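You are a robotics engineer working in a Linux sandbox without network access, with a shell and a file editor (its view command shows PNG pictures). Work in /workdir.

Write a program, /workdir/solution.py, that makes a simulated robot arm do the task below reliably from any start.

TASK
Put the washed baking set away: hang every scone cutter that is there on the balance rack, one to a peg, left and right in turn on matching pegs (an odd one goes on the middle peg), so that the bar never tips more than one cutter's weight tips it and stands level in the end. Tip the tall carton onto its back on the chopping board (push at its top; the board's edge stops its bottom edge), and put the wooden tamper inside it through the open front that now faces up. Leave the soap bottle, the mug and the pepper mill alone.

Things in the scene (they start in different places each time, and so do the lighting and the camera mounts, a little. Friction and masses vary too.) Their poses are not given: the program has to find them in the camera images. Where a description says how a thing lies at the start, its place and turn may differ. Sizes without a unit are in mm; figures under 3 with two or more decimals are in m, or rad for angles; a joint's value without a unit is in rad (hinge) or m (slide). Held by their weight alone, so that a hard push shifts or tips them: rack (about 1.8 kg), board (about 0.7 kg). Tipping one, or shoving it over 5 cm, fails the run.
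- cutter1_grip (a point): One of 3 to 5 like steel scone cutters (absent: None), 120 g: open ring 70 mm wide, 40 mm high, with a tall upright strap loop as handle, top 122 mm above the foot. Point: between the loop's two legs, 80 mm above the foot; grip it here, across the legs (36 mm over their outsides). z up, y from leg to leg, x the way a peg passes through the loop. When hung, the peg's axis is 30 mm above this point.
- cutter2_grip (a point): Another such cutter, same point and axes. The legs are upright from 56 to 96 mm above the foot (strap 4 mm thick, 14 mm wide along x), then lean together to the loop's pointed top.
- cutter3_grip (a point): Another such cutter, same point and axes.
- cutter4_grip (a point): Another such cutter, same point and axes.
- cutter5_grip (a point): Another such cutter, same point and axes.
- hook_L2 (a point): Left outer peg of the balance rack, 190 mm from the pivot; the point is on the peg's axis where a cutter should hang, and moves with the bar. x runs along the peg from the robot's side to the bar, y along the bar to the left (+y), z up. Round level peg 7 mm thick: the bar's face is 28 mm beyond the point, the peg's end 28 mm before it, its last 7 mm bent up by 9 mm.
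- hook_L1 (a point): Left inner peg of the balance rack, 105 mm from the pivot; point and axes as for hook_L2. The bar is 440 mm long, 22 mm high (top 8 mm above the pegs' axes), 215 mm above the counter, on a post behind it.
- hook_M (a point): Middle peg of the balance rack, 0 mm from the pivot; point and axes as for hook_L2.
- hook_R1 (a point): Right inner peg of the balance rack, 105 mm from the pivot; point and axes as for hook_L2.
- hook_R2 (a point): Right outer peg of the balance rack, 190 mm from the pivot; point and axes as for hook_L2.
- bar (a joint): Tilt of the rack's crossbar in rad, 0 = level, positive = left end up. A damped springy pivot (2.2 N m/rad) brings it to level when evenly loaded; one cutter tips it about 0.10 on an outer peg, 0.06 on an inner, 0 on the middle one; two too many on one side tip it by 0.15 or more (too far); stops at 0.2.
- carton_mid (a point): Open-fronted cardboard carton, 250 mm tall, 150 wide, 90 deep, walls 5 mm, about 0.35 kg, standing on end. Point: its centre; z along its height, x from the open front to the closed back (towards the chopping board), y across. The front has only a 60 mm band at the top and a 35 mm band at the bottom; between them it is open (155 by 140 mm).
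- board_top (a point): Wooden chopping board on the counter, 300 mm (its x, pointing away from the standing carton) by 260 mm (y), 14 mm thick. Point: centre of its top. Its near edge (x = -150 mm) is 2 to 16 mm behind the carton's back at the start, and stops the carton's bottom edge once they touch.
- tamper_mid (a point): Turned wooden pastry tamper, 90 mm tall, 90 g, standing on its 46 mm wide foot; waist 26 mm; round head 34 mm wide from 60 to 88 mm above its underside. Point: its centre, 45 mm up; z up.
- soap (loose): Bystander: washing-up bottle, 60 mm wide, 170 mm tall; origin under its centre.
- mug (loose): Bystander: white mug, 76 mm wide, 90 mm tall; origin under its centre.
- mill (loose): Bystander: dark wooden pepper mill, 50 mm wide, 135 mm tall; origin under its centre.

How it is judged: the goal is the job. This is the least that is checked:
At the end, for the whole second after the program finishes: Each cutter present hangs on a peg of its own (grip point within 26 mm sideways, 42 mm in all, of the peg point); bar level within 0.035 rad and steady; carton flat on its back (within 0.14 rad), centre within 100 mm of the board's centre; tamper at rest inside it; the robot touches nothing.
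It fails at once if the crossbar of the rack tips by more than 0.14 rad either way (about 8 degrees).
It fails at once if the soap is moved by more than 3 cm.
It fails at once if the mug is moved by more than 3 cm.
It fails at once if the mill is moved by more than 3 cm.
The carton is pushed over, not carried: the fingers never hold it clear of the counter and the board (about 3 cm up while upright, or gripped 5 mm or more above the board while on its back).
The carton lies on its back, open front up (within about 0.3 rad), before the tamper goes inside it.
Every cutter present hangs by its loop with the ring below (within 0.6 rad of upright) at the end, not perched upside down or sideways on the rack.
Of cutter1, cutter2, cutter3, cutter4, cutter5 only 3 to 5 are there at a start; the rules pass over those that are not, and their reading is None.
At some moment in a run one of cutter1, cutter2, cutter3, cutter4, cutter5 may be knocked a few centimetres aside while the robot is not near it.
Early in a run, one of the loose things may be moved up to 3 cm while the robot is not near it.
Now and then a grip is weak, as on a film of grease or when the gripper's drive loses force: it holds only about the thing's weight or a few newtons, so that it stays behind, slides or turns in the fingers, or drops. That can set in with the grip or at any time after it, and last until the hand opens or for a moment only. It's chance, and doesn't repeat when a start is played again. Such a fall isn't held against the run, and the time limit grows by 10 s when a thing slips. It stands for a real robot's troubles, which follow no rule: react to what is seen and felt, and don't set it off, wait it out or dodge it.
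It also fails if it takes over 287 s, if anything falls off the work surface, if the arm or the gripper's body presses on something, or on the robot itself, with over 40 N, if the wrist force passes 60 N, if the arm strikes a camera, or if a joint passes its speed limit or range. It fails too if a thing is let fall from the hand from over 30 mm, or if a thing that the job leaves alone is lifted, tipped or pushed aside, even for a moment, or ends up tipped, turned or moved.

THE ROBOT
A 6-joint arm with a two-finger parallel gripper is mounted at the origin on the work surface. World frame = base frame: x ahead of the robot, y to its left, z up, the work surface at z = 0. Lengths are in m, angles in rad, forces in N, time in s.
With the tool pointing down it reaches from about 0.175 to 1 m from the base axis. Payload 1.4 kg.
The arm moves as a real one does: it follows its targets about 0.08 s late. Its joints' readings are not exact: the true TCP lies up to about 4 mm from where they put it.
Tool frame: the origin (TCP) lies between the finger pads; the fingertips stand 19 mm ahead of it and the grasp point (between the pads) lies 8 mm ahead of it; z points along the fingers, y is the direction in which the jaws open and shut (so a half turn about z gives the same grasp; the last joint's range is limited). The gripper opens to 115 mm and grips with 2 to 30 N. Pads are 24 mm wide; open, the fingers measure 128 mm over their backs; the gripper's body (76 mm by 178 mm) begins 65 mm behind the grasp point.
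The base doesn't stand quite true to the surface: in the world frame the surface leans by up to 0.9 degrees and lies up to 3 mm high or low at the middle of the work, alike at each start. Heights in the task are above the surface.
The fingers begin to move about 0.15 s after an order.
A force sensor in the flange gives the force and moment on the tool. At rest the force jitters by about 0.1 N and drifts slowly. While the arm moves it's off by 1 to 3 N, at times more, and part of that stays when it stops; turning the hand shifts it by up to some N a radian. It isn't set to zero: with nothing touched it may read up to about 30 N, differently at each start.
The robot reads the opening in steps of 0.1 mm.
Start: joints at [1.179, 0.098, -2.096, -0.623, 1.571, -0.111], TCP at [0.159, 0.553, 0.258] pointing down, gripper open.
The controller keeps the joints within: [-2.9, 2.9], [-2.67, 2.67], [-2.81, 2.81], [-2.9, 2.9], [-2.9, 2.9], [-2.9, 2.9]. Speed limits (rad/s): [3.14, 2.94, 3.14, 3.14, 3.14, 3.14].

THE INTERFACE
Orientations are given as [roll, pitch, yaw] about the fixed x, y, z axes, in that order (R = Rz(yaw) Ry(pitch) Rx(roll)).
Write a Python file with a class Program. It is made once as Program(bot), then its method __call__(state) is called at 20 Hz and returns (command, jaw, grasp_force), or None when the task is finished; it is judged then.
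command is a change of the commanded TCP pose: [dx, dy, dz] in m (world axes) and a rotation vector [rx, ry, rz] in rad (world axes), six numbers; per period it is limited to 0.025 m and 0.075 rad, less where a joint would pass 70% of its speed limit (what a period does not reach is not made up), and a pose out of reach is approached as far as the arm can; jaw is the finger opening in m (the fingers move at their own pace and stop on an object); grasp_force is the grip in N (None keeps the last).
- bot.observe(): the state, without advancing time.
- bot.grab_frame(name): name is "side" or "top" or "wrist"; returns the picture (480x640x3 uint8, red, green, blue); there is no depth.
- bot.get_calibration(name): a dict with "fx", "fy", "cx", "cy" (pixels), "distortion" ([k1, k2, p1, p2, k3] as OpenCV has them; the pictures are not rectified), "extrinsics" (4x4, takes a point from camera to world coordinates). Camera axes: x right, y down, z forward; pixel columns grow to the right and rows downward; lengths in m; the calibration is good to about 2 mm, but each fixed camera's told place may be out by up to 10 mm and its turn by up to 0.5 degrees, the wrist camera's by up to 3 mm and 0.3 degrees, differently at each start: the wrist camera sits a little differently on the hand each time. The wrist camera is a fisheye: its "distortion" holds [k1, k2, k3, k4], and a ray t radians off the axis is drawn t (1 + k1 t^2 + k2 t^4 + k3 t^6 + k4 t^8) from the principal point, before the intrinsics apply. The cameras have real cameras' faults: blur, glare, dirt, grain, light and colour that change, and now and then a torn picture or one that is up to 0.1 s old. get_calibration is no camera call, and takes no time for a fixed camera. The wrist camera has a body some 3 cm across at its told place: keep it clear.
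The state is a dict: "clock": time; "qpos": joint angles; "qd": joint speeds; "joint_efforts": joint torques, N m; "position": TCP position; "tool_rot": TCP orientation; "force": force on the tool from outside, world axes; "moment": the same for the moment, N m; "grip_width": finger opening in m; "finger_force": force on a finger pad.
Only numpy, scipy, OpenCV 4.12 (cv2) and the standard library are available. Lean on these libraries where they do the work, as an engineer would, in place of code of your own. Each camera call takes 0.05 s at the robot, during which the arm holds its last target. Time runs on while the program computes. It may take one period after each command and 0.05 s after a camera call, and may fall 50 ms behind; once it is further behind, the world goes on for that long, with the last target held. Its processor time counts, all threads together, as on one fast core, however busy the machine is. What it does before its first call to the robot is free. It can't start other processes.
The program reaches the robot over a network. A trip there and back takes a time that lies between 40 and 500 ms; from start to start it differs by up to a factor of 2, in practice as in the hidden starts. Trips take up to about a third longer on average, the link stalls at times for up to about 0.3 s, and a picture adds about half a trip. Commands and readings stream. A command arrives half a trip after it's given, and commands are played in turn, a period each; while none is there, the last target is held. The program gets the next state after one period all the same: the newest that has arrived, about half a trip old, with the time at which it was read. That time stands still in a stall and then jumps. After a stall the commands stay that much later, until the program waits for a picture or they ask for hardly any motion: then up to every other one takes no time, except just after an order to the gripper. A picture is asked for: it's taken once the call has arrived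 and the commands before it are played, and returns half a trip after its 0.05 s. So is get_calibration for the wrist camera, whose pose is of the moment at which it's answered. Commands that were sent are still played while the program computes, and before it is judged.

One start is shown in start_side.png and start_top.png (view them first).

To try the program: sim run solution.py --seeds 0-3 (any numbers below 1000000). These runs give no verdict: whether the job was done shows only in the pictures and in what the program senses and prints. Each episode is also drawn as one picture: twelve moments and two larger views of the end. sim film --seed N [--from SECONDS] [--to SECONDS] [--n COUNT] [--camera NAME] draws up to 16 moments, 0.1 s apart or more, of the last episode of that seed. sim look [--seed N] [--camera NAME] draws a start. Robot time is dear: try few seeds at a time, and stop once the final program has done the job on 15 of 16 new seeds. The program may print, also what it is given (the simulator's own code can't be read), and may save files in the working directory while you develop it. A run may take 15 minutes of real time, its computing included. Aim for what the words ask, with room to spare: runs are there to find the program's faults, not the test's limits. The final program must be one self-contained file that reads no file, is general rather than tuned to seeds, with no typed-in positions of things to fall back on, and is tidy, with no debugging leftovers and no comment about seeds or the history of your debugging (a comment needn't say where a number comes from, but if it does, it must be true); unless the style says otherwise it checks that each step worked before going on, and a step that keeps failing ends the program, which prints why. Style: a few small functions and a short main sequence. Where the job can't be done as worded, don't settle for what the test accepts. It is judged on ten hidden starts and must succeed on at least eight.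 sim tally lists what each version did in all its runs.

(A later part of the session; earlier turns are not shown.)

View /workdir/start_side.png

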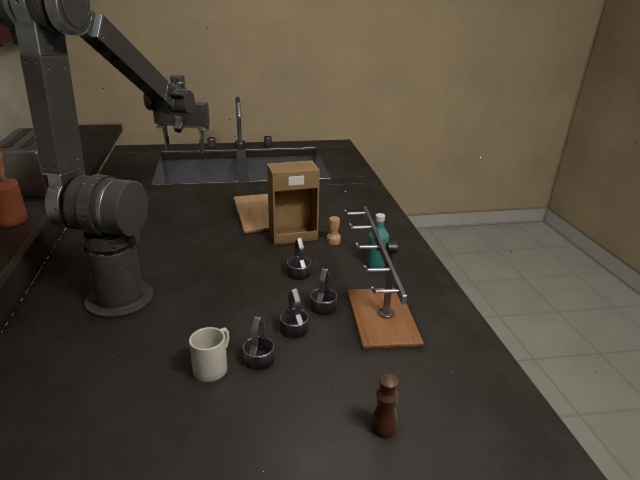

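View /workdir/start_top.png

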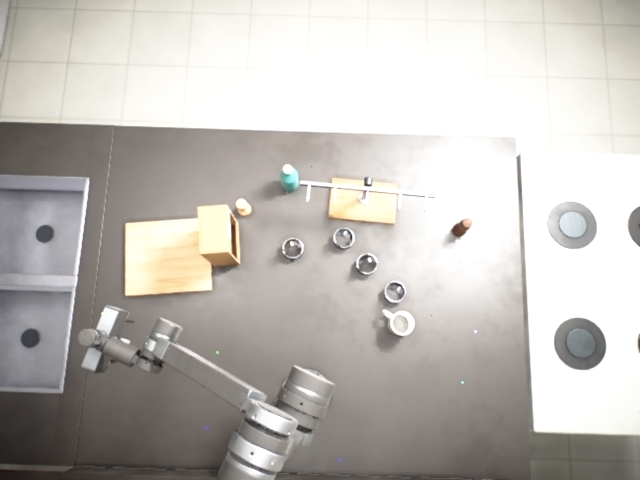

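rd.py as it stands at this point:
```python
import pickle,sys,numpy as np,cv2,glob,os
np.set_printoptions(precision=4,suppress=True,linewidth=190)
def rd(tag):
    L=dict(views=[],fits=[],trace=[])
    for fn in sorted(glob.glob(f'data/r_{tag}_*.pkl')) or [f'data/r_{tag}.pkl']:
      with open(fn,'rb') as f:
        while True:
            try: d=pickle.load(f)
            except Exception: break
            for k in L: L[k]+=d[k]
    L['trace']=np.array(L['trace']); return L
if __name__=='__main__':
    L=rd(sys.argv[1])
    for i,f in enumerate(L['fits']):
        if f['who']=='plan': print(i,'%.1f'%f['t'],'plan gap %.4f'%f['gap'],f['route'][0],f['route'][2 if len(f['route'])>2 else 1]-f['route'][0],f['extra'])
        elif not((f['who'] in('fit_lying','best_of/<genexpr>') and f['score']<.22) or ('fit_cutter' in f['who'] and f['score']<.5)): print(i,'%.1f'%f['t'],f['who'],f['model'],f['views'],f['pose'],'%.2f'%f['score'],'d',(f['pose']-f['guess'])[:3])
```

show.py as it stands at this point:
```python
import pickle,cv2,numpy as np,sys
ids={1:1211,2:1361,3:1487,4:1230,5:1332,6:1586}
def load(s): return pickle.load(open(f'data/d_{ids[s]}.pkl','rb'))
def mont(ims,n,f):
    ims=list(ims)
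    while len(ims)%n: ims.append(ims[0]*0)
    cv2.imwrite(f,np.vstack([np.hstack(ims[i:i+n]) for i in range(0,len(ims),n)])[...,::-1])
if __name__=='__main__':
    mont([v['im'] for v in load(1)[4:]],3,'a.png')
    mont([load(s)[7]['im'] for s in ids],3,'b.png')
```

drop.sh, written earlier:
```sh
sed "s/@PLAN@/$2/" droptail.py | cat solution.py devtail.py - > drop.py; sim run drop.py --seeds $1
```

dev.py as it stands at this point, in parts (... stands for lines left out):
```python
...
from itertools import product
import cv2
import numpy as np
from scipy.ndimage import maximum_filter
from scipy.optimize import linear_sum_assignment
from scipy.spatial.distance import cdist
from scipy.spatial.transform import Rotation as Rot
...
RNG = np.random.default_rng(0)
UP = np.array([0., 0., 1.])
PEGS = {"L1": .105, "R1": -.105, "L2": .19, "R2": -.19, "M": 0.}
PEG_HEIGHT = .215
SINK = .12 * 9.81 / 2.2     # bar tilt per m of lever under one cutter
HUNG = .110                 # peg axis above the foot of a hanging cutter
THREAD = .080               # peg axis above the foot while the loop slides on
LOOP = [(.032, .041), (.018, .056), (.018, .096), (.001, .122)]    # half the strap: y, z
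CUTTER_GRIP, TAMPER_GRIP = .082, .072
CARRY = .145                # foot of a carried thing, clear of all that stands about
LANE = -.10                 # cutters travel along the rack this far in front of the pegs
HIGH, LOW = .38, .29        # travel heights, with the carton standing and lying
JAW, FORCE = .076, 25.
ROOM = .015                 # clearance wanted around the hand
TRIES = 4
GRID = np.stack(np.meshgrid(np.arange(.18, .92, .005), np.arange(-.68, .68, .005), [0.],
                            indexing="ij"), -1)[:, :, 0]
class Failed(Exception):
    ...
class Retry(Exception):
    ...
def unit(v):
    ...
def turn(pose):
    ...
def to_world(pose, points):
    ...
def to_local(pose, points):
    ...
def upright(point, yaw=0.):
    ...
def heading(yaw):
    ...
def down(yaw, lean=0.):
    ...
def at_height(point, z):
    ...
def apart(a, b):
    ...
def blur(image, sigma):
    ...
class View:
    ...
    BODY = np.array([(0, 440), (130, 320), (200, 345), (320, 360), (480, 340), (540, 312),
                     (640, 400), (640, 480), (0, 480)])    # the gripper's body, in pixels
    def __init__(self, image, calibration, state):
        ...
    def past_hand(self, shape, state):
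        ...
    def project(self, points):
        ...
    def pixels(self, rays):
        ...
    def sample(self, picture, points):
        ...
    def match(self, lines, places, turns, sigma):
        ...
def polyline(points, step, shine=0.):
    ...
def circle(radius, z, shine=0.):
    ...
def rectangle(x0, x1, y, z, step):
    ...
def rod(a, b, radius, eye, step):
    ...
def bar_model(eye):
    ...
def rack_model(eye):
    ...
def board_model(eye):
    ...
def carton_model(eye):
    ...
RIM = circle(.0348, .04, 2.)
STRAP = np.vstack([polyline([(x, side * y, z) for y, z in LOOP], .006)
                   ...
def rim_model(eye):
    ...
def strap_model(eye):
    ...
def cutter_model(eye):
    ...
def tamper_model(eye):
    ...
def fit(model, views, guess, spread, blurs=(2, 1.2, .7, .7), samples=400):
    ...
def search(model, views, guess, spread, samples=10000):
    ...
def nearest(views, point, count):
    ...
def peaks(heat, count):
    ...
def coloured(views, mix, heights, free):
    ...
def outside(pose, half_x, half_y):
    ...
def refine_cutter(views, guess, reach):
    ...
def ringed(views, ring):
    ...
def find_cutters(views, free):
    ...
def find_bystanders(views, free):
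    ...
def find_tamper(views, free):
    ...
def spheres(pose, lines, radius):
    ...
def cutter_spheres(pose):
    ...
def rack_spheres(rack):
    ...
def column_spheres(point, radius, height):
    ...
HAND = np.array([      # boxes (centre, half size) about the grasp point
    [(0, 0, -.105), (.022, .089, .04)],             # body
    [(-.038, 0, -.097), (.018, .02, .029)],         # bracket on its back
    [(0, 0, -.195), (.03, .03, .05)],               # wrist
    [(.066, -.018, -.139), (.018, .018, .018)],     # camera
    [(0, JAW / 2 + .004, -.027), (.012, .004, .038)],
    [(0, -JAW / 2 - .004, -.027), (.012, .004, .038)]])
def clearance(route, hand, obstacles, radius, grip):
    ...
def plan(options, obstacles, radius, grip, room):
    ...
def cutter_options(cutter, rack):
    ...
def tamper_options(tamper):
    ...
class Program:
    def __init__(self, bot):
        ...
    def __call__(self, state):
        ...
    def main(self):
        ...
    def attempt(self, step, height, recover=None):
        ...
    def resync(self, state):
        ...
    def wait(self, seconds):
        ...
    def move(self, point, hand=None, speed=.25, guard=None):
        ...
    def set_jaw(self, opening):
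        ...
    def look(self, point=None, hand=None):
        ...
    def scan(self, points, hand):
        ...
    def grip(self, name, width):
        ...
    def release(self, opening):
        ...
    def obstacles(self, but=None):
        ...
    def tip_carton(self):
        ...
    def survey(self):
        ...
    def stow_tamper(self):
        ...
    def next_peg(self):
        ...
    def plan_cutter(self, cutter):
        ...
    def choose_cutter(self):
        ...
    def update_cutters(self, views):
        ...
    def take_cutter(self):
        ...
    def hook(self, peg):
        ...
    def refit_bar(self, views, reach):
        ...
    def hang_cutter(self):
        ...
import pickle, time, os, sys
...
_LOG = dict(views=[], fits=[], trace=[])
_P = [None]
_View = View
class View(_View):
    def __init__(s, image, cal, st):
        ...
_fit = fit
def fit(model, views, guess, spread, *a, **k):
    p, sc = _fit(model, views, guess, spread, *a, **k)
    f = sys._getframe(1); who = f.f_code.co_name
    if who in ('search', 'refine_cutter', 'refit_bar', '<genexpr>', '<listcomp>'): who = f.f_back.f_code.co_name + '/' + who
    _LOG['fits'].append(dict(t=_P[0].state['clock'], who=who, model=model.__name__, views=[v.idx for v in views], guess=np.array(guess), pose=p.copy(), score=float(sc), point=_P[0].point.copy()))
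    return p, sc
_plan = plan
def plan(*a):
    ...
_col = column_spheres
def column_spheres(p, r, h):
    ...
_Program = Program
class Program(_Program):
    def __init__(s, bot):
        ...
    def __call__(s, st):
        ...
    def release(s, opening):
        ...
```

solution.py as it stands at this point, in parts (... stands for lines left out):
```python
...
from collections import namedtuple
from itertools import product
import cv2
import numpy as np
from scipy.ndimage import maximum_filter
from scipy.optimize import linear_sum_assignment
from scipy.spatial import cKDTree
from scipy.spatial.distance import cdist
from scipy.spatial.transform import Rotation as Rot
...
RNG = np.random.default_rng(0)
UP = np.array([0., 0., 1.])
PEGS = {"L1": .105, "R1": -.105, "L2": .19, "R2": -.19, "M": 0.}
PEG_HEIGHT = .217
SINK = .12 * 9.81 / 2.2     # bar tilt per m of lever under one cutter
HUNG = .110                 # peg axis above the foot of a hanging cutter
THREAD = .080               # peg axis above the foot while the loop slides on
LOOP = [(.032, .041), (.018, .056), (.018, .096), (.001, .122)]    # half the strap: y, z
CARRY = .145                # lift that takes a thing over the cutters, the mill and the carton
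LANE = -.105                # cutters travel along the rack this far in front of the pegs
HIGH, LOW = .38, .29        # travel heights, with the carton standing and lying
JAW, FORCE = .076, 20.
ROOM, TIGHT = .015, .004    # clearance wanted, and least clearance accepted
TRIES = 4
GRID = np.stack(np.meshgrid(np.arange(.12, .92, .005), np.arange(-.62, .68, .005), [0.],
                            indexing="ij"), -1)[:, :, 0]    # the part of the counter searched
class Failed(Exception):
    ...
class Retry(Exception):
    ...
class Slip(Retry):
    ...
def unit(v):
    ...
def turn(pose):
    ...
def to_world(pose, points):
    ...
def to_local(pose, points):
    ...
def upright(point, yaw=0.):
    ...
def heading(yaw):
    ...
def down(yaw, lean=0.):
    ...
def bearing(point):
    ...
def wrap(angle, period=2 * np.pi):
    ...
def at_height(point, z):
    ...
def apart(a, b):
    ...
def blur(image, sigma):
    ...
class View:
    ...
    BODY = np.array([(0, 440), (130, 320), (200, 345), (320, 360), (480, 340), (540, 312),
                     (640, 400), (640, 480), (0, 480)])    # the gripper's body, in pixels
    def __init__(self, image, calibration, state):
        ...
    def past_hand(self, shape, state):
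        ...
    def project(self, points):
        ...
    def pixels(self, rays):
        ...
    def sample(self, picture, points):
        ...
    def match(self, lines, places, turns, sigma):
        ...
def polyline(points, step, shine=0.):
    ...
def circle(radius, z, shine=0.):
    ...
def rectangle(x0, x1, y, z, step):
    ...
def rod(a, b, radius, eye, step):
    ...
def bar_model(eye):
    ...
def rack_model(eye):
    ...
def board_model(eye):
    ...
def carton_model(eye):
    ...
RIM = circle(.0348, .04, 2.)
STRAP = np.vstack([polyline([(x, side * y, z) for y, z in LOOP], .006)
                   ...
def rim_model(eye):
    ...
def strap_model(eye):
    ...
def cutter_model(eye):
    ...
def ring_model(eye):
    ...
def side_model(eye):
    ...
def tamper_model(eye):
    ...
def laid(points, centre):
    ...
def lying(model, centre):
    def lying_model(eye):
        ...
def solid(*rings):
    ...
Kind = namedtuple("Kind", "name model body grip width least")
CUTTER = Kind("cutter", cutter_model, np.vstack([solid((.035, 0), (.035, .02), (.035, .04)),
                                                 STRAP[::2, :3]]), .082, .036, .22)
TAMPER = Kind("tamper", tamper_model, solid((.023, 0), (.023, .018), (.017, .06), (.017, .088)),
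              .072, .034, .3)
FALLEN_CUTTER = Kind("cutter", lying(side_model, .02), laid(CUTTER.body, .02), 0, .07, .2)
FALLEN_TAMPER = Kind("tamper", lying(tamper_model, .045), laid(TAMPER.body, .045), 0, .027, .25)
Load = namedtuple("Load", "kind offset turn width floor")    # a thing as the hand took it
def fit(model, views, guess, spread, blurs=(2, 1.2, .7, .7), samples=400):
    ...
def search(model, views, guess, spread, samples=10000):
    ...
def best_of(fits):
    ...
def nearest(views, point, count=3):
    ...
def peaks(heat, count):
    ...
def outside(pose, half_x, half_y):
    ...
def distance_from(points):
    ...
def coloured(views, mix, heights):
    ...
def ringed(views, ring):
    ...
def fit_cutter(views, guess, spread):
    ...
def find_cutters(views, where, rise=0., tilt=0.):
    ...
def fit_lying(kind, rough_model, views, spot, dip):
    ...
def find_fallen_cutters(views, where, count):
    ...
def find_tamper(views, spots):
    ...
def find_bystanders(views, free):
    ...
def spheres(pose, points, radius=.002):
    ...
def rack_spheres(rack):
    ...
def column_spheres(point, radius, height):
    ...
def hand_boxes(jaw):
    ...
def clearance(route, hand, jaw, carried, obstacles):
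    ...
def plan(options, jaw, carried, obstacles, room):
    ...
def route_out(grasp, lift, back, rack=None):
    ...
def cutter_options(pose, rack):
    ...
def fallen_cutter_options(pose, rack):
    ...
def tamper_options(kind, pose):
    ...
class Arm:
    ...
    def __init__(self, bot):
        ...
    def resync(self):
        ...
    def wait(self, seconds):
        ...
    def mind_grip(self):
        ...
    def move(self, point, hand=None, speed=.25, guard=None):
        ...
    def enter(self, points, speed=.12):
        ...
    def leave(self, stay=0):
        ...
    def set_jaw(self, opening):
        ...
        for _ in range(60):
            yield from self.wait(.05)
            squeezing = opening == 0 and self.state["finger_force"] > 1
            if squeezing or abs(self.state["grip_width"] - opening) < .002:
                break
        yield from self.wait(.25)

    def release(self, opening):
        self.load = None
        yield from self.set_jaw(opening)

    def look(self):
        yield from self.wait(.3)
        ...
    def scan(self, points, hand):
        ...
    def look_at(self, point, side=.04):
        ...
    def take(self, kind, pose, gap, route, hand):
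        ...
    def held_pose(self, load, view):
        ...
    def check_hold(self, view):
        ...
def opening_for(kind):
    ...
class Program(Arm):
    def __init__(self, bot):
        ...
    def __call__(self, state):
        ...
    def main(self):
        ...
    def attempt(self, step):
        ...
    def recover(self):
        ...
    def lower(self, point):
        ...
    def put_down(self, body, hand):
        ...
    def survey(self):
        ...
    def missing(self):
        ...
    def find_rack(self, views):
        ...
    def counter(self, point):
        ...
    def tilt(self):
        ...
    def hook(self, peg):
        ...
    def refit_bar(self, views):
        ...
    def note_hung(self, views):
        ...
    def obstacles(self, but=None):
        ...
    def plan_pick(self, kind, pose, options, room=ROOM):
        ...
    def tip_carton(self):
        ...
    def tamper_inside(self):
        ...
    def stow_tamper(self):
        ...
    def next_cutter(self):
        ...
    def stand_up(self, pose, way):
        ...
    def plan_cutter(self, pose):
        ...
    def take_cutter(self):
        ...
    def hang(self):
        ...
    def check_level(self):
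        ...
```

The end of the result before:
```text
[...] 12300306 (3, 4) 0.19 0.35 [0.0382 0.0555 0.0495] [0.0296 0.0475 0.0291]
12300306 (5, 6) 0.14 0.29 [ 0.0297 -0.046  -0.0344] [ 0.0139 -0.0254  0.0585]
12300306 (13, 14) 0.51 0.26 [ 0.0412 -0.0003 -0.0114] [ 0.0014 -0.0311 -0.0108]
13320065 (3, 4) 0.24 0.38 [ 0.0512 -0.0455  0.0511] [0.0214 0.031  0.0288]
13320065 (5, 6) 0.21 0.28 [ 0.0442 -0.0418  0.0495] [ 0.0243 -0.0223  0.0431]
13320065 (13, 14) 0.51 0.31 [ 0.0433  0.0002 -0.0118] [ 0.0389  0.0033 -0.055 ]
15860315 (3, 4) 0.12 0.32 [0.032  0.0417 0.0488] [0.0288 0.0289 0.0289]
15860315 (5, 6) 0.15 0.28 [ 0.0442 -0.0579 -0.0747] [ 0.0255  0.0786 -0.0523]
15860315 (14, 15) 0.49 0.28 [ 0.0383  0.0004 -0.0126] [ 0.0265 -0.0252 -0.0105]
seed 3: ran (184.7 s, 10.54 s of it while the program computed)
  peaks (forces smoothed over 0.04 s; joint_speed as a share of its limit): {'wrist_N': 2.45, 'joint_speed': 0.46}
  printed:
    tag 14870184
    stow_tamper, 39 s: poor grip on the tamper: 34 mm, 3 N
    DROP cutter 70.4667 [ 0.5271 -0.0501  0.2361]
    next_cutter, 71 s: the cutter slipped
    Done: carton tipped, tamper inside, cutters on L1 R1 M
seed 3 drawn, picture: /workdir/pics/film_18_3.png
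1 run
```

```bash
cd /workdir; python3 rd.py 14870184 | grep -v -e "genexpr" -e "<listcomp>" -e check_hold | awk '!/fit_lying/' | cut -c1-180 | sed -n 10,60p; python3 - <<'EOF'
s=open('/workdir/droptail.py').read()
s=s[:s.index("    def release(s")]+'''    def next_cutter(s):
        if @STOP@: raise Failed('test over')
        yield from super().next_cutter()
'''
open('/workdir/droptail.py','w').write(s)
open('/workdir/drop.sh','w').write('sed "s/@PLAN@/$2/;s/@STOP@/${3:-False}/" droptail.py | cat solution.py devtail.py - > drop.py; sim run drop.py --seeds $1\n')
EOF
bash drop.sh 10 "{1:2.9}" True;  bash drop.sh 11 "{1:3.6}" True; bash drop.sh 12 "{1:5.0}" True
```

```text
9 29.2 note_hung/refit_bar bar_model [7, 8, 9, 6] [ 0.6424 -0.105   0.2183 -0.0098  0.      0.0142] 0.58 d [-0.0001  0.0002  0.0002]
10 29.2 bystanders  [] [ 0.84   0.075  0.555 -0.475  0.285 -0.33 ] 0.00 d [0.84  0.075 0.555]
11 29.2 find_cutters/fit_cutter rim_model [10, 9, 8] [ 0.4553 -0.4476  0.0044  0.      0.      0.    ] 1.52 d [0.0003 0.0024 0.0044]
12 29.2 find_cutters/fit_cutter rim_model [7, 6, 8] [ 0.468  -0.0011 -0.0012  0.      0.      0.    ] 1.51 d [-0.002  -0.0011 -0.0012]
13 29.2 find_cutters/fit_cutter rim_model [9, 8, 10] [ 0.5021 -0.2456  0.002   0.      0.      0.    ] 1.47 d [-0.0029 -0.0006  0.002 ]
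29 29.2 plan gap 0.0298 [0.6078 0.1883 0.0706] [0.   0.   0.05] [3.1416 0.     2.3004]
30 37.2 take tamper_model [11] [0.6062 0.1851 0.0012 0.     0.     0.    ] 0.66 d [-0.0016 -0.0031  0.0026]
133 57.5 note_hung/refit_bar bar_model [16, 17, 18, 15] [ 0.6427 -0.1052  0.2183 -0.0096  0.      0.0152] 0.58 d [ 0.0003 -0.0001 -0.    ]
134 57.5 bystanders  [] [ 0.84   0.075  0.555 -0.475  0.285 -0.33 ] 0.00 d [0.84  0.075 0.555]
135 57.5 find_cutters/fit_cutter rim_model [15, 16, 17] [ 0.4457  0.0658 -0.0021  0.      0.      0.    ] 1.49 d [ 0.0007  0.0008 -0.0021]
136 57.5 find_cutters/fit_cutter rim_model [19, 18, 17] [ 0.4555 -0.4475  0.0045  0.      0.      0.    ] 1.53 d [0.0005 0.0025 0.0045]
137 57.5 find_cutters/fit_cutter rim_model [18, 17, 19] [ 0.502  -0.2457  0.0023  0.      0.      0.    ] 1.46 d [-0.003  -0.0007  0.0023]
142 57.5 plan gap 0.0150 [ 0.502  -0.2457  0.0843] [0.   0.   0.05] [3.1416 0.     0.6996]
143 61.8 find_cutters/fit_cutter rim_model [21, 20] [ 0.4559 -0.4481  0.0034  0.      0.      0.    ] 1.47 d [0.0009 0.0019 0.0034]
144 61.8 find_cutters/fit_cutter rim_model [20, 21] [ 0.4441  0.0653 -0.0022  0.      0.      0.    ] 1.48 d [-0.0009  0.0003 -0.0022]
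145 61.8 find_cutters/fit_cutter rim_model [21, 20] [ 0.5023 -0.2459  0.0017  0.      0.      0.    ] 1.85 d [ 0.0023 -0.0009  0.0017]
146 61.8 find_cutters/fit_cutter rim_model [20, 21] [ 0.8049 -0.1938  0.0067  0.      0.      0.    ] 0.52 d [-0.0051  0.0012  0.0067]
150 61.8 plan gap 0.0150 [ 0.5023 -0.2459  0.0837] [0.   0.   0.05] [3.1416 0.     0.726 ]
151 65.6 take cutter_model [22] [ 0.5015 -0.2468  0.0022  0.      0.      0.726 ] 0.58 d [-0.0009 -0.0009  0.0005]
154 84.4 note_hung/refit_bar bar_model [28, 27, 26, 29] [ 0.6423 -0.1055  0.2184 -0.0074  0.      0.015 ] 0.58 d [-0.0003 -0.0003  0.0001]
155 84.4 note_hung rim_model [28, 29] [ 0.6473 -0.0123  0.1013  0.      0.      0.015 ] 0.29 d [ 0.0086 -0.0117 -0.0064]
156 84.4 bystanders  [] [ 0.84   0.075  0.555 -0.475  0.285 -0.33 ] 0.00 d [0.84  0.075 0.555]
157 84.4 find_cutters/fit_cutter rim_model [29, 28, 27] [ 0.4457  0.0656 -0.0017  0.      0.      0.    ] 1.43 d [ 0.0007  0.0006 -0.0017]
158 84.4 find_cutters/fit_cutter rim_model [25, 26, 27] [ 0.4551 -0.4476  0.0039  0.      0.      0.    ] 1.57 d [0.0001 0.0024 0.0039]
167 84.4 find_cutters/fit_cutter rim_model [28, 27, 29] [ 0.6615 -0.0354 -0.0107 -0.4606 -0.1907  0.    ] 0.51 d [ 0.0115  0.0046 -0.0227]
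331 84.4 plan gap 0.0150 [ 0.5132 -0.0522  0.0376] [0.   0.   0.05] [ 3.1416  0.6    -1.8477]
332 92.9 take lying_model [31] [ 0.513  -0.0533  0.0384  0.3754  0.0416 -1.8477] 0.44 d [-0.0002 -0.0012  0.0008]
335 96.7 plan gap 0.0150 [ 0.465  -0.12    0.0341] [0.     0.     0.2559] [ 3.1416 -0.8    -1.6721]
336 109.2 stand_up/fit_cutter rim_model [34, 33] [ 0.4652 -0.1211  0.0001  0.      0.      0.    ] 1.77 d [ 0.0002 -0.0011 -0.0012]
337 109.2 plan gap 0.0150 [ 0.4652 -0.1211  0.0821] [0.   0.   0.05] [3.1416 0.     0.2508]
338 111.6 find_cutters/fit_cutter rim_model [36, 35] [ 0.465  -0.1211  0.0011  0.      0.      0.    ] 1.82 d [ 0.     -0.0011  0.0011]
339 111.6 find_cutters/fit_cutter rim_model [35, 36] [0.4455 0.0647 0.0004 0.     0.     0.    ] 1.54 d [ 0.0005 -0.0003  0.0004]
340 111.6 find_cutters/fit_cutter rim_model [36, 35] [ 0.4571 -0.4471  0.0042  0.      0.      0.    ] 1.30 d [0.0021 0.0029 0.0042]
344 111.6 plan gap 0.0150 [ 0.465  -0.1211  0.0831] [0.   0.   0.05] [3.1416 0.     0.2772]
345 114.7 take cutter_model [37] [ 0.4644 -0.1215  0.0023  0.      0.      0.2772] 0.57 d [-0.0006 -0.0004  0.0012]
348 121.3 hang/refit_bar bar_model [39, 40] [ 0.6422 -0.1057  0.2198 -0.0108  0.      0.0148] 0.63 d [-0.0001 -0.0002  0.0013]
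351 128.2 note_hung/refit_bar bar_model [41, 42] [ 0.6421 -0.1051  0.2183 -0.0637  0.      0.016 ] 0.63 d [-0.0002  0.0007 -0.0015]
352 128.2 note_hung rim_model [41, 42] [ 0.6395 -0.0008  0.1038  0.      0.      0.016 ] 1.24 d [ 0.0011 -0.0004  0.0022]
353 128.2 plan gap 0.0150 [ 0.4571 -0.4471  0.0862] [0.   0.   0.05] [3.1416 0.     0.2244]
354 132.4 find_cutters/fit_cutter rim_model [44, 43] [ 0.455  -0.4477  0.0037  0.      0.      0.    ] 1.85 d [-0.      0.0023  0.0037]
360 132.4 plan gap 0.0150 [ 0.455  -0.4477  0.0857] [0.   0.   0.05] [3.1416 0.     0.2508]
361 135.5 take cutter_model [45] [ 0.4542 -0.4477  0.0044  0.      0.      0.2508] 0.58 d [-0.0008  0.      0.0007]
364 142.2 hang/refit_bar bar_model [47, 48] [ 0.642  -0.1061  0.2187 -0.0602  0.      0.0187] 0.60 d [-0.     -0.001   0.0004]
367 149.2 note_hung/refit_bar bar_model [49, 50] [ 0.6409 -0.1062  0.2195 -0.0069  0.      0.0166] 0.58 d [-0.0011 -0.0001  0.0008]
368 149.2 note_hung rim_model [49, 50] [ 0.643  -0.2103  0.1093  0.      0.      0.0166] 1.25 d [ 0.0023  0.0009 -0.0009]
369 159.5 note_hung/refit_bar bar_model [54, 53, 52, 55] [ 0.6423 -0.1054  0.2189 -0.0086  0.      0.0131] 0.50 d [ 0.0014  0.0008 -0.0006]
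370 159.5 bystanders  [] [ 0.84   0.075  0.55  -0.48   0.285 -0.33 ] 0.00 d [0.84  0.075 0.55 ]
371 159.5 find_cutters/fit_cutter rim_model [55, 54, 53] [ 0.4458  0.0656 -0.0019  0.      0.      0.    ] 1.44 d [ 0.0008  0.0006 -0.0019]
378 159.5 plan gap 0.0144 [0.4458 0.0656 0.0801] [0.   0.   0.05] [ 3.1416  0.     -0.462 ]
379 163.7 find_cutters/fit_cutter rim_model [58, 57] [ 0.446   0.0663 -0.003   0.      0.      0.    ] 1.73 d [ 0.001   0.0013 -0.003 ]
386 163.7 plan gap 0.0136 [0.446  0.0663 0.079 ] [0.   0.   0.05] [ 3.1416  0.     -0.4356]
seed 10: ran (56.33 s, 3.83 s of it while the program computed)
  peaks (forces smoothed over 0.04 s; joint_speed as a share of its limit): {'wrist_N': 1.61, 'joint_speed': 0.4}
  printed:
    tag 16040303
    DROP tamper 42.3583 [0.6135 0.217  0.2221]
    stow_tamper, 43 s: the tamper slipped
    Stopped: test over
seed 10 drawn, picture: /workdir/pics/film_19_10.png
1 run
seed 11: ran (83.74 s, 7.18 s of it while the program computed)
  peaks (forces smoothed over 0.04 s; joint_speed as a share of its limit): {'wrist_N': 2.24, 'joint_speed': 0.45}
  printed:
    tag 12800264
    DROP tamper 41.45 [0.4974 0.2507 0.2223]
    stow_tamper, 42 s: the tamper slipped
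    stow_tamper, 75 s: poor grip on the tamper: 31 mm, 16 N
    Stopped: test over
seed 11 drawn, picture: /workdir/pics/film_20_11.png
1 run
seed 12: ran (32.02 s, 2.59 s of it while the program computed)
  peaks (forces smoothed over 0.04 s; joint_speed as a share of its limit): {'wrist_N': 1.13, 'joint_speed': 0.31}
  printed:
    tag 14070112
    Stopped: no room to take the tamper
seed 12 drawn, picture: /workdir/pics/film_21_12.png
1 run
```

```bash
cd /workdir; for t in 16040303 12800264 14070112; do echo == $t; python3 rd.py $t | grep -v -e "find_cutters" -e check_hold | awk '!/fit_lying|genexpr/ || $(NF-4)>0.36 || $(NF-5)>0.36 && $(NF-5)<1' | cut -c1-180 | sed -n 6,70p; done; python3 -c "
from rd import *
from show import mont
A=rd(16040303)['views'];B=rd(12800264)['views'];C=rd(14070112)['views'];print(len(A),len(B),len(C))
mont([v['im'] for v in (A[-2],A[-1],B[13],B[15],B[-3],B[-1],C[5],C[6],C[7])],3,'a.png')"
```

View /workdir/a.png

```text
== 16040303
5 18.6 tip_carton/search carton_model [3, 4] [0.3459 0.3856 0.0564 0.     1.5708 1.6731] 0.84 d [-0.0002  0.0002  0.001 ]
6 29.8 find_rack/search rack_model [6, 7, 8, 9] [ 0.5798 -0.1032  0.217   0.      0.      0.0106] 0.44 d [-0.0402  0.0768  0.    ]
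7 29.8 find_rack/search rack_model [6, 7, 8, 9] [ 0.5802 -0.1033  0.216   0.      0.      0.0085] 0.59 d [ 0.0004 -0.0001 -0.001 ]
8 29.8 find_rack bar_model [7, 8, 9, 6] [ 0.5806 -0.103   0.216  -0.0081  0.      0.0068] 0.57 d [ 0.0003  0.0004 -0.    ]
9 29.8 note_hung/refit_bar bar_model [7, 8, 9, 6] [ 0.5805 -0.103   0.2159 -0.0071  0.      0.0068] 0.57 d [-0.0001 -0.0001 -0.    ]
10 29.8 bystanders  [] [ 0.8    0.045  0.595 -0.49   0.305 -0.335] 0.00 d [0.8   0.045 0.595]
18 29.8 best_of/<genexpr> tamper_model [5, 6, 7] [ 0.6428  0.2001 -0.0025  0.      0.      0.    ] 0.67 d [ 0.0128  0.0051 -0.0025]
19 29.8 best_of/<genexpr> tamper_model [10, 9, 8] [ 0.5968 -0.4994  0.0125  0.      0.      0.    ] 0.23 d [ 0.0068 -0.0094  0.0125]
29 29.8 plan gap 0.0248 [0.6428 0.2001 0.0695] [0.   0.   0.05] [ 3.1416  0.     -1.1982]
30 37.9 take tamper_model [11] [ 0.6465  0.1974 -0.0002  0.      0.      0.    ] 0.78 d [ 0.0037 -0.0027  0.0024]
33 43.7 recover/held_pose tamper_model [13] [0.5445 0.2541 0.1416 0.     0.     0.    ] 0.21 d [ 0.0037 -0.0059 -0.0009]
34 43.7 recover/held_pose tamper_model [13] [ 0.5477  0.252   0.1527  0.     -0.0387  0.    ] 0.22 d [ 0.007  -0.008   0.0353]
35 43.7 plan gap 0.0150 [0.355  0.15   0.0749] [0.     0.     0.2151] [-3.1416  0.     -1.1982]
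43 54.3 fit_lying lying_model [15, 14] [ 0.3754  0.3151  0.0389  0.3069  0.1252 -3.0129] 0.25 d [ 0.0011  0.0032 -0.0047]
45 54.3 fit_lying lying_model [15, 14] [ 0.376   0.315   0.0376 -0.0893  0.1484 -2.9876] 0.26 d [ 0.0021  0.0006 -0.0047]
49 54.3 fit_lying lying_model [15, 14] [0.3663 0.3151 0.0489 0.1962 0.0827 0.0198] 0.24 d [0.0008 0.0031 0.004 ]
53 54.3 fit_lying lying_model [15, 14] [0.3627 0.3294 0.0331 0.1168 0.0637 0.1057] 0.25 d [ 0.0006  0.     -0.0044]
57 54.3 fit_lying lying_model [15, 14] [0.3745 0.3097 0.037  0.3022 0.0012 3.24  ] 0.22 d [ 0.0003 -0.0026 -0.0033]
59 54.3 fit_lying lying_model [15, 14] [ 0.3598  0.4073  0.0485 -0.1662 -0.0571 -3.1035] 0.36 d [-0.      0.0012 -0.001 ]
61 54.3 fit_lying lying_model [15, 14] [ 0.3625  0.4053  0.0478 -0.1892  0.1308 -3.0599] 0.29 d [ 0.0008 -0.0019  0.0074]
73 54.3 fit_lying lying_model [15, 14] [ 0.359   0.4079  0.0346 -0.5538 -0.0658  3.19  ] 0.32 d [ 0.0005 -0.0004  0.0051]
75 54.3 fit_lying lying_model [14, 15] [ 0.3592  0.4079  0.0469 -0.0303 -0.0511 -3.0959] 0.36 d [-0.0001  0.0019  0.002 ]
80 54.3 fit_lying lying_model [14, 15] [0.3588 0.4012 0.0434 0.     0.0592 0.0277] 0.26 d [-0.0084 -0.0218  0.006 ]
83 54.3 fit_lying lying_model [14, 15] [ 0.3586  0.4119  0.0466 -0.2342  0.071   0.097 ] 0.36 d [ 0.0003 -0.     -0.0024]
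99 54.3 fit_lying lying_model [15, 14] [ 0.3149  0.3128  0.0373 -0.0689  0.1924  0.1145] 0.34 d [0.0004 0.0003 0.002 ]
101 54.3 fit_lying lying_model [15, 14] [ 0.3146  0.3123  0.0372 -0.1871  0.2133  0.1032] 0.33 d [-0.0014  0.0007  0.002 ]
110 54.3 fit_lying lying_model [15, 14] [ 0.3353  0.3907  0.0336  0.      0.0924 -1.6239] 0.26 d [ 0.0131  0.0196 -0.0038]
112 54.3 fit_lying lying_model [15, 14] [ 0.341   0.3911  0.035   0.      0.1013 -1.5294] 0.26 d [ 0.0187  0.0199 -0.0024]
122 54.3 fit_lying lying_model [14, 15] [ 0.3598  0.4062  0.046   0.      0.089  -3.0552] 0.23 d [ 0.0424 -0.0117  0.0086]
123 54.3 fit_lying lying_model [14, 15] [ 0.3626  0.4059  0.0495 -0.2184  0.1319 -3.0766] 0.30 d [ 0.0027 -0.0003  0.0036]
124 54.3 fit_lying lying_model [14, 15] [ 0.3436  0.3911  0.0363  0.      0.0864 -1.6257] 0.24 d [ 0.0262 -0.0268 -0.0011]
126 54.3 fit_lying lying_model [14, 15] [ 0.3346  0.3913  0.036   0.      0.1166 -1.5913] 0.26 d [ 0.0171 -0.0266 -0.0014]
127 54.3 fit_lying lying_model [14, 15] [ 0.3353  0.3912  0.0359  0.0154  0.0994 -1.6094] 0.30 d [ 0.0007 -0.0002 -0.0001]
128 54.3 fit_lying lying_model [14, 15] [ 0.3423  0.3904  0.036   0.      0.1172 -1.5432] 0.25 d [ 0.0249 -0.0275 -0.0014]
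133 54.3 fit_lying lying_model [14, 15] [0.3012 0.4452 0.0387 0.8495 0.1921 0.1237] 0.38 d [-0.0006 -0.0012  0.0019]
136 54.3 fit_lying lying_model [14, 15] [0.3579 0.4122 0.0433 0.     0.0256 3.0229] 0.23 d [ 0.0404 -0.0057  0.0059]
137 54.3 fit_lying lying_model [14, 15] [ 0.3586  0.4107  0.0438 -0.0865 -0.0748  3.0959] 0.31 d [ 0.0007 -0.0015  0.0004]
== 12800264
5 17.7 tip_carton/search carton_model [3, 4] [0.3634 0.3982 0.0559 0.     1.5708 1.4624] 0.69 d [-0.0004  0.0001  0.001 ]
6 28.3 find_rack/search rack_model [6, 7, 8, 9] [ 0.6102 -0.1634  0.217   0.      0.     -0.2231] 0.45 d [-0.0098  0.0166  0.    ]
7 28.3 find_rack/search rack_model [6, 7, 8, 9] [ 0.6096 -0.1638  0.218   0.      0.     -0.2258] 0.61 d [-0.0006 -0.0004  0.001 ]
8 28.3 find_rack bar_model [9, 8, 7, 6] [ 0.6101 -0.1629  0.2177 -0.0153  0.     -0.2342] 0.60 d [ 0.0005  0.0009 -0.0004]
9 28.3 note_hung/refit_bar bar_model [9, 8, 7, 6] [ 0.6101 -0.1629  0.2177 -0.0153  0.     -0.2342] 0.60 d [0. 0. 0.]
10 28.3 bystanders  [] [ 0.795  0.08   0.585 -0.52   0.27  -0.615] 0.00 d [0.795 0.08  0.585]
15 28.3 best_of/<genexpr> tamper_model [7, 6, 5] [ 0.6311  0.1172 -0.003   0.      0.      0.    ] 0.69 d [ 0.0011 -0.0078 -0.003 ]
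26 28.3 plan gap 0.0285 [0.6311 0.1172 0.069 ] [0.   0.   0.05] [ 3.1416 -0.      2.1837]
27 36.4 take tamper_model [11] [ 0.6346  0.1156 -0.0013  0.      0.      0.    ] 0.70 d [ 0.0035 -0.0017  0.0017]
30 42.9 recover/held_pose tamper_model [13] [ 0.4099  0.3294  0.1355  0.      0.     -0.    ] 0.03 d [-0.0025 -0.0065 -0.0065]
31 42.9 recover/held_pose tamper_model [13] [ 0.4022  0.3409  0.0827  0.     -0.1577 -0.    ] 0.19 d [-0.0103  0.005  -0.0343]
32 42.9 plan gap 0.0150 [0.545  0.2    0.0735] [0.     0.     0.2165] [ 3.1416 -0.      2.1837]
42 54.5 fit_lying lying_model [15, 14] [ 0.3859  0.3083  0.0366 -0.667   0.153  -2.9565] 0.23 d [ 0.0008 -0.0008  0.0036]
76 54.5 fit_lying lying_model [14, 15] [ 0.4051  0.4251  0.0491  0.1501  0.1165 -1.6449] 0.22 d [0.0007 0.0002 0.005 ]
135 64.5 note_hung/refit_bar bar_model [20, 19, 18, 17] [ 0.6101 -0.1629  0.2177 -0.0153  0.     -0.2342] 0.60 d [0. 0. 0.]
136 64.5 bystanders  [] [ 0.795  0.08   0.585 -0.52   0.19  -0.615] 0.00 d [0.795 0.08  0.585]
153 64.5 fit_lying lying_model [16, 17, 18] [ 0.582   0.2813  0.0205  0.      0.0517 -3.1133] 0.36 d [ 0.032   0.0163 -0.0005]
154 64.5 fit_lying lying_model [16, 17, 18] [ 0.582   0.281   0.0183 -0.1661 -0.0165 -3.0833] 0.45 d [ 0.     -0.0003 -0.0022]
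156 64.5 fit_lying lying_model [16, 17, 18] [ 0.5809  0.2716  0.0285  0.166   0.0053 -3.1071] 0.40 d [ 0.0007  0.0009 -0.0023]
161 64.5 fit_lying lying_model [16, 17, 18] [0.5825 0.277  0.0189 0.     0.0721 0.0235] 0.45 d [ 0.0325  0.012  -0.0021]
162 64.5 fit_lying lying_model [16, 17, 18] [ 0.5816  0.2759  0.0194 -0.4053  0.0436  0.0299] 0.57 d [-0.0009 -0.0012  0.0005]
163 64.5 fit_lying lying_model [16, 17, 18] [0.5826 0.2786 0.0129 0.     0.0401 0.0271] 0.42 d [ 0.0326  0.0136 -0.0081]
164 64.5 fit_lying lying_model [16, 17, 18] [ 0.5825  0.2766  0.0177 -0.0902  0.0643  0.0362] 0.56 d [-0.     -0.0021  0.0049]
186 64.5 fit_lying lying_model [16, 17, 18] [ 0.5823  0.2724  0.0145  0.2854 -0.037  -3.1604] 0.43 d [ 0.0008 -0.0013 -0.0031]
188 64.5 fit_lying lying_model [16, 17, 18] [ 0.5814  0.2805  0.0199  0.0187  0.0012 -3.1151] 0.44 d [ 0.0001  0.0004 -0.0016]
191 64.5 fit_lying lying_model [16, 17, 18] [ 0.5817  0.2763  0.0227  0.      0.046  -0.0053] 0.44 d [-0.0233  0.0113  0.0017]
192 64.5 fit_lying lying_model [16, 17, 18] [0.5816 0.2756 0.0201 0.1311 0.0238 0.0224] 0.56 d [-0.0001 -0.0007 -0.0025]
193 64.5 fit_lying lying_model [16, 17, 18] [0.5818 0.277  0.0172 0.     0.0518 0.0358] 0.46 d [-0.0232  0.012  -0.0038]
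194 64.5 fit_lying lying_model [16, 17, 18] [ 0.5822  0.276   0.0182 -0.2746  0.051   0.0354] 0.56 d [ 0.0004 -0.001   0.001 ]
195 64.5 fit_lying lying_model [16, 17, 18] [0.5826 0.2759 0.0178 0.     0.0467 0.0605] 0.45 d [-0.0224  0.0109 -0.0032]
196 64.5 fit_lying lying_model [16, 17, 18] [0.5816 0.2758 0.02   0.2789 0.0355 0.0261] 0.56 d [-0.001  -0.0001  0.0023]
199 64.5 fit_lying lying_model [16, 17, 18] [0.5809 0.2796 0.023  0.     0.0293 3.2265] 0.31 d [-0.0241  0.0146  0.002 ]
200 64.5 fit_lying lying_model [16, 17, 18] [ 0.581   0.2809  0.0207 -0.1614 -0.0374  3.1844] 0.44 d [ 0.0002  0.0014 -0.0023]
329 64.5 plan gap 0.0300 [0.5816 0.2759 0.0194] [0.   0.   0.05] [3.1416 0.     0.0299]
330 73.2 take lying_model [22] [ 0.5831  0.2763  0.0198 -0.4053  0.0436  0.0299] 0.70 d [0.0015 0.0005 0.0004]
392 81.7 fit_lying lying_model [24, 23] [ 0.3159  0.3607  0.0448  1.0825  0.2228 -0.1036] 0.30 d [ 0.0011  0.0035 -0.0005]
426 81.7 fit_lying lying_model [23, 24] [ 0.3274  0.4576  0.0492  0.1926  0.2244 -0.0807] 0.34 d [0.0002 0.0031 0.002 ]
== 14070112
5 17.8 tip_carton/search carton_model [3, 4] [0.35   0.4083 0.0595 0.     1.5708 1.4592] 0.78 d [ 0.0003 -0.0006  0.0005]
6 28.5 find_rack/search rack_model [6, 7, 8, 9] [ 0.5685 -0.0346  0.217   0.      0.      0.1867] 0.46 d [-0.0515  0.1454  0.    ]
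7 28.5 find_rack/search rack_model [6, 7, 8, 9] [ 0.5673 -0.0345  0.219   0.      0.      0.1846] 0.62 d [-0.0013  0.0001  0.002 ]
8 28.5 find_rack bar_model [7, 8, 6, 9] [ 0.5675 -0.0339  0.2185 -0.0069  0.      0.1821] 0.62 d [ 0.0002  0.0006 -0.0005]
9 28.5 note_hung/refit_bar bar_model [7, 8, 6, 9] [ 0.5673 -0.0339  0.2187 -0.0072  0.      0.1813] 0.62 d [-0.0002 -0.      0.0003]
10 28.5 bystanders  [] [ 0.77   0.19   0.585 -0.495  0.245 -0.31 ] 0.00 d [0.77  0.19  0.585]
17 28.5 best_of/<genexpr> tamper_model [5, 6, 7] [ 0.6035  0.2135 -0.0004  0.      0.      0.    ] 0.50 d [ 0.0035  0.0085 -0.0004]
28 28.5 plan gap -0.0025 [0.6035 0.2135 0.0716] [0.   0.   0.05] [3.1416 0.     1.3399]
16 25 11
```

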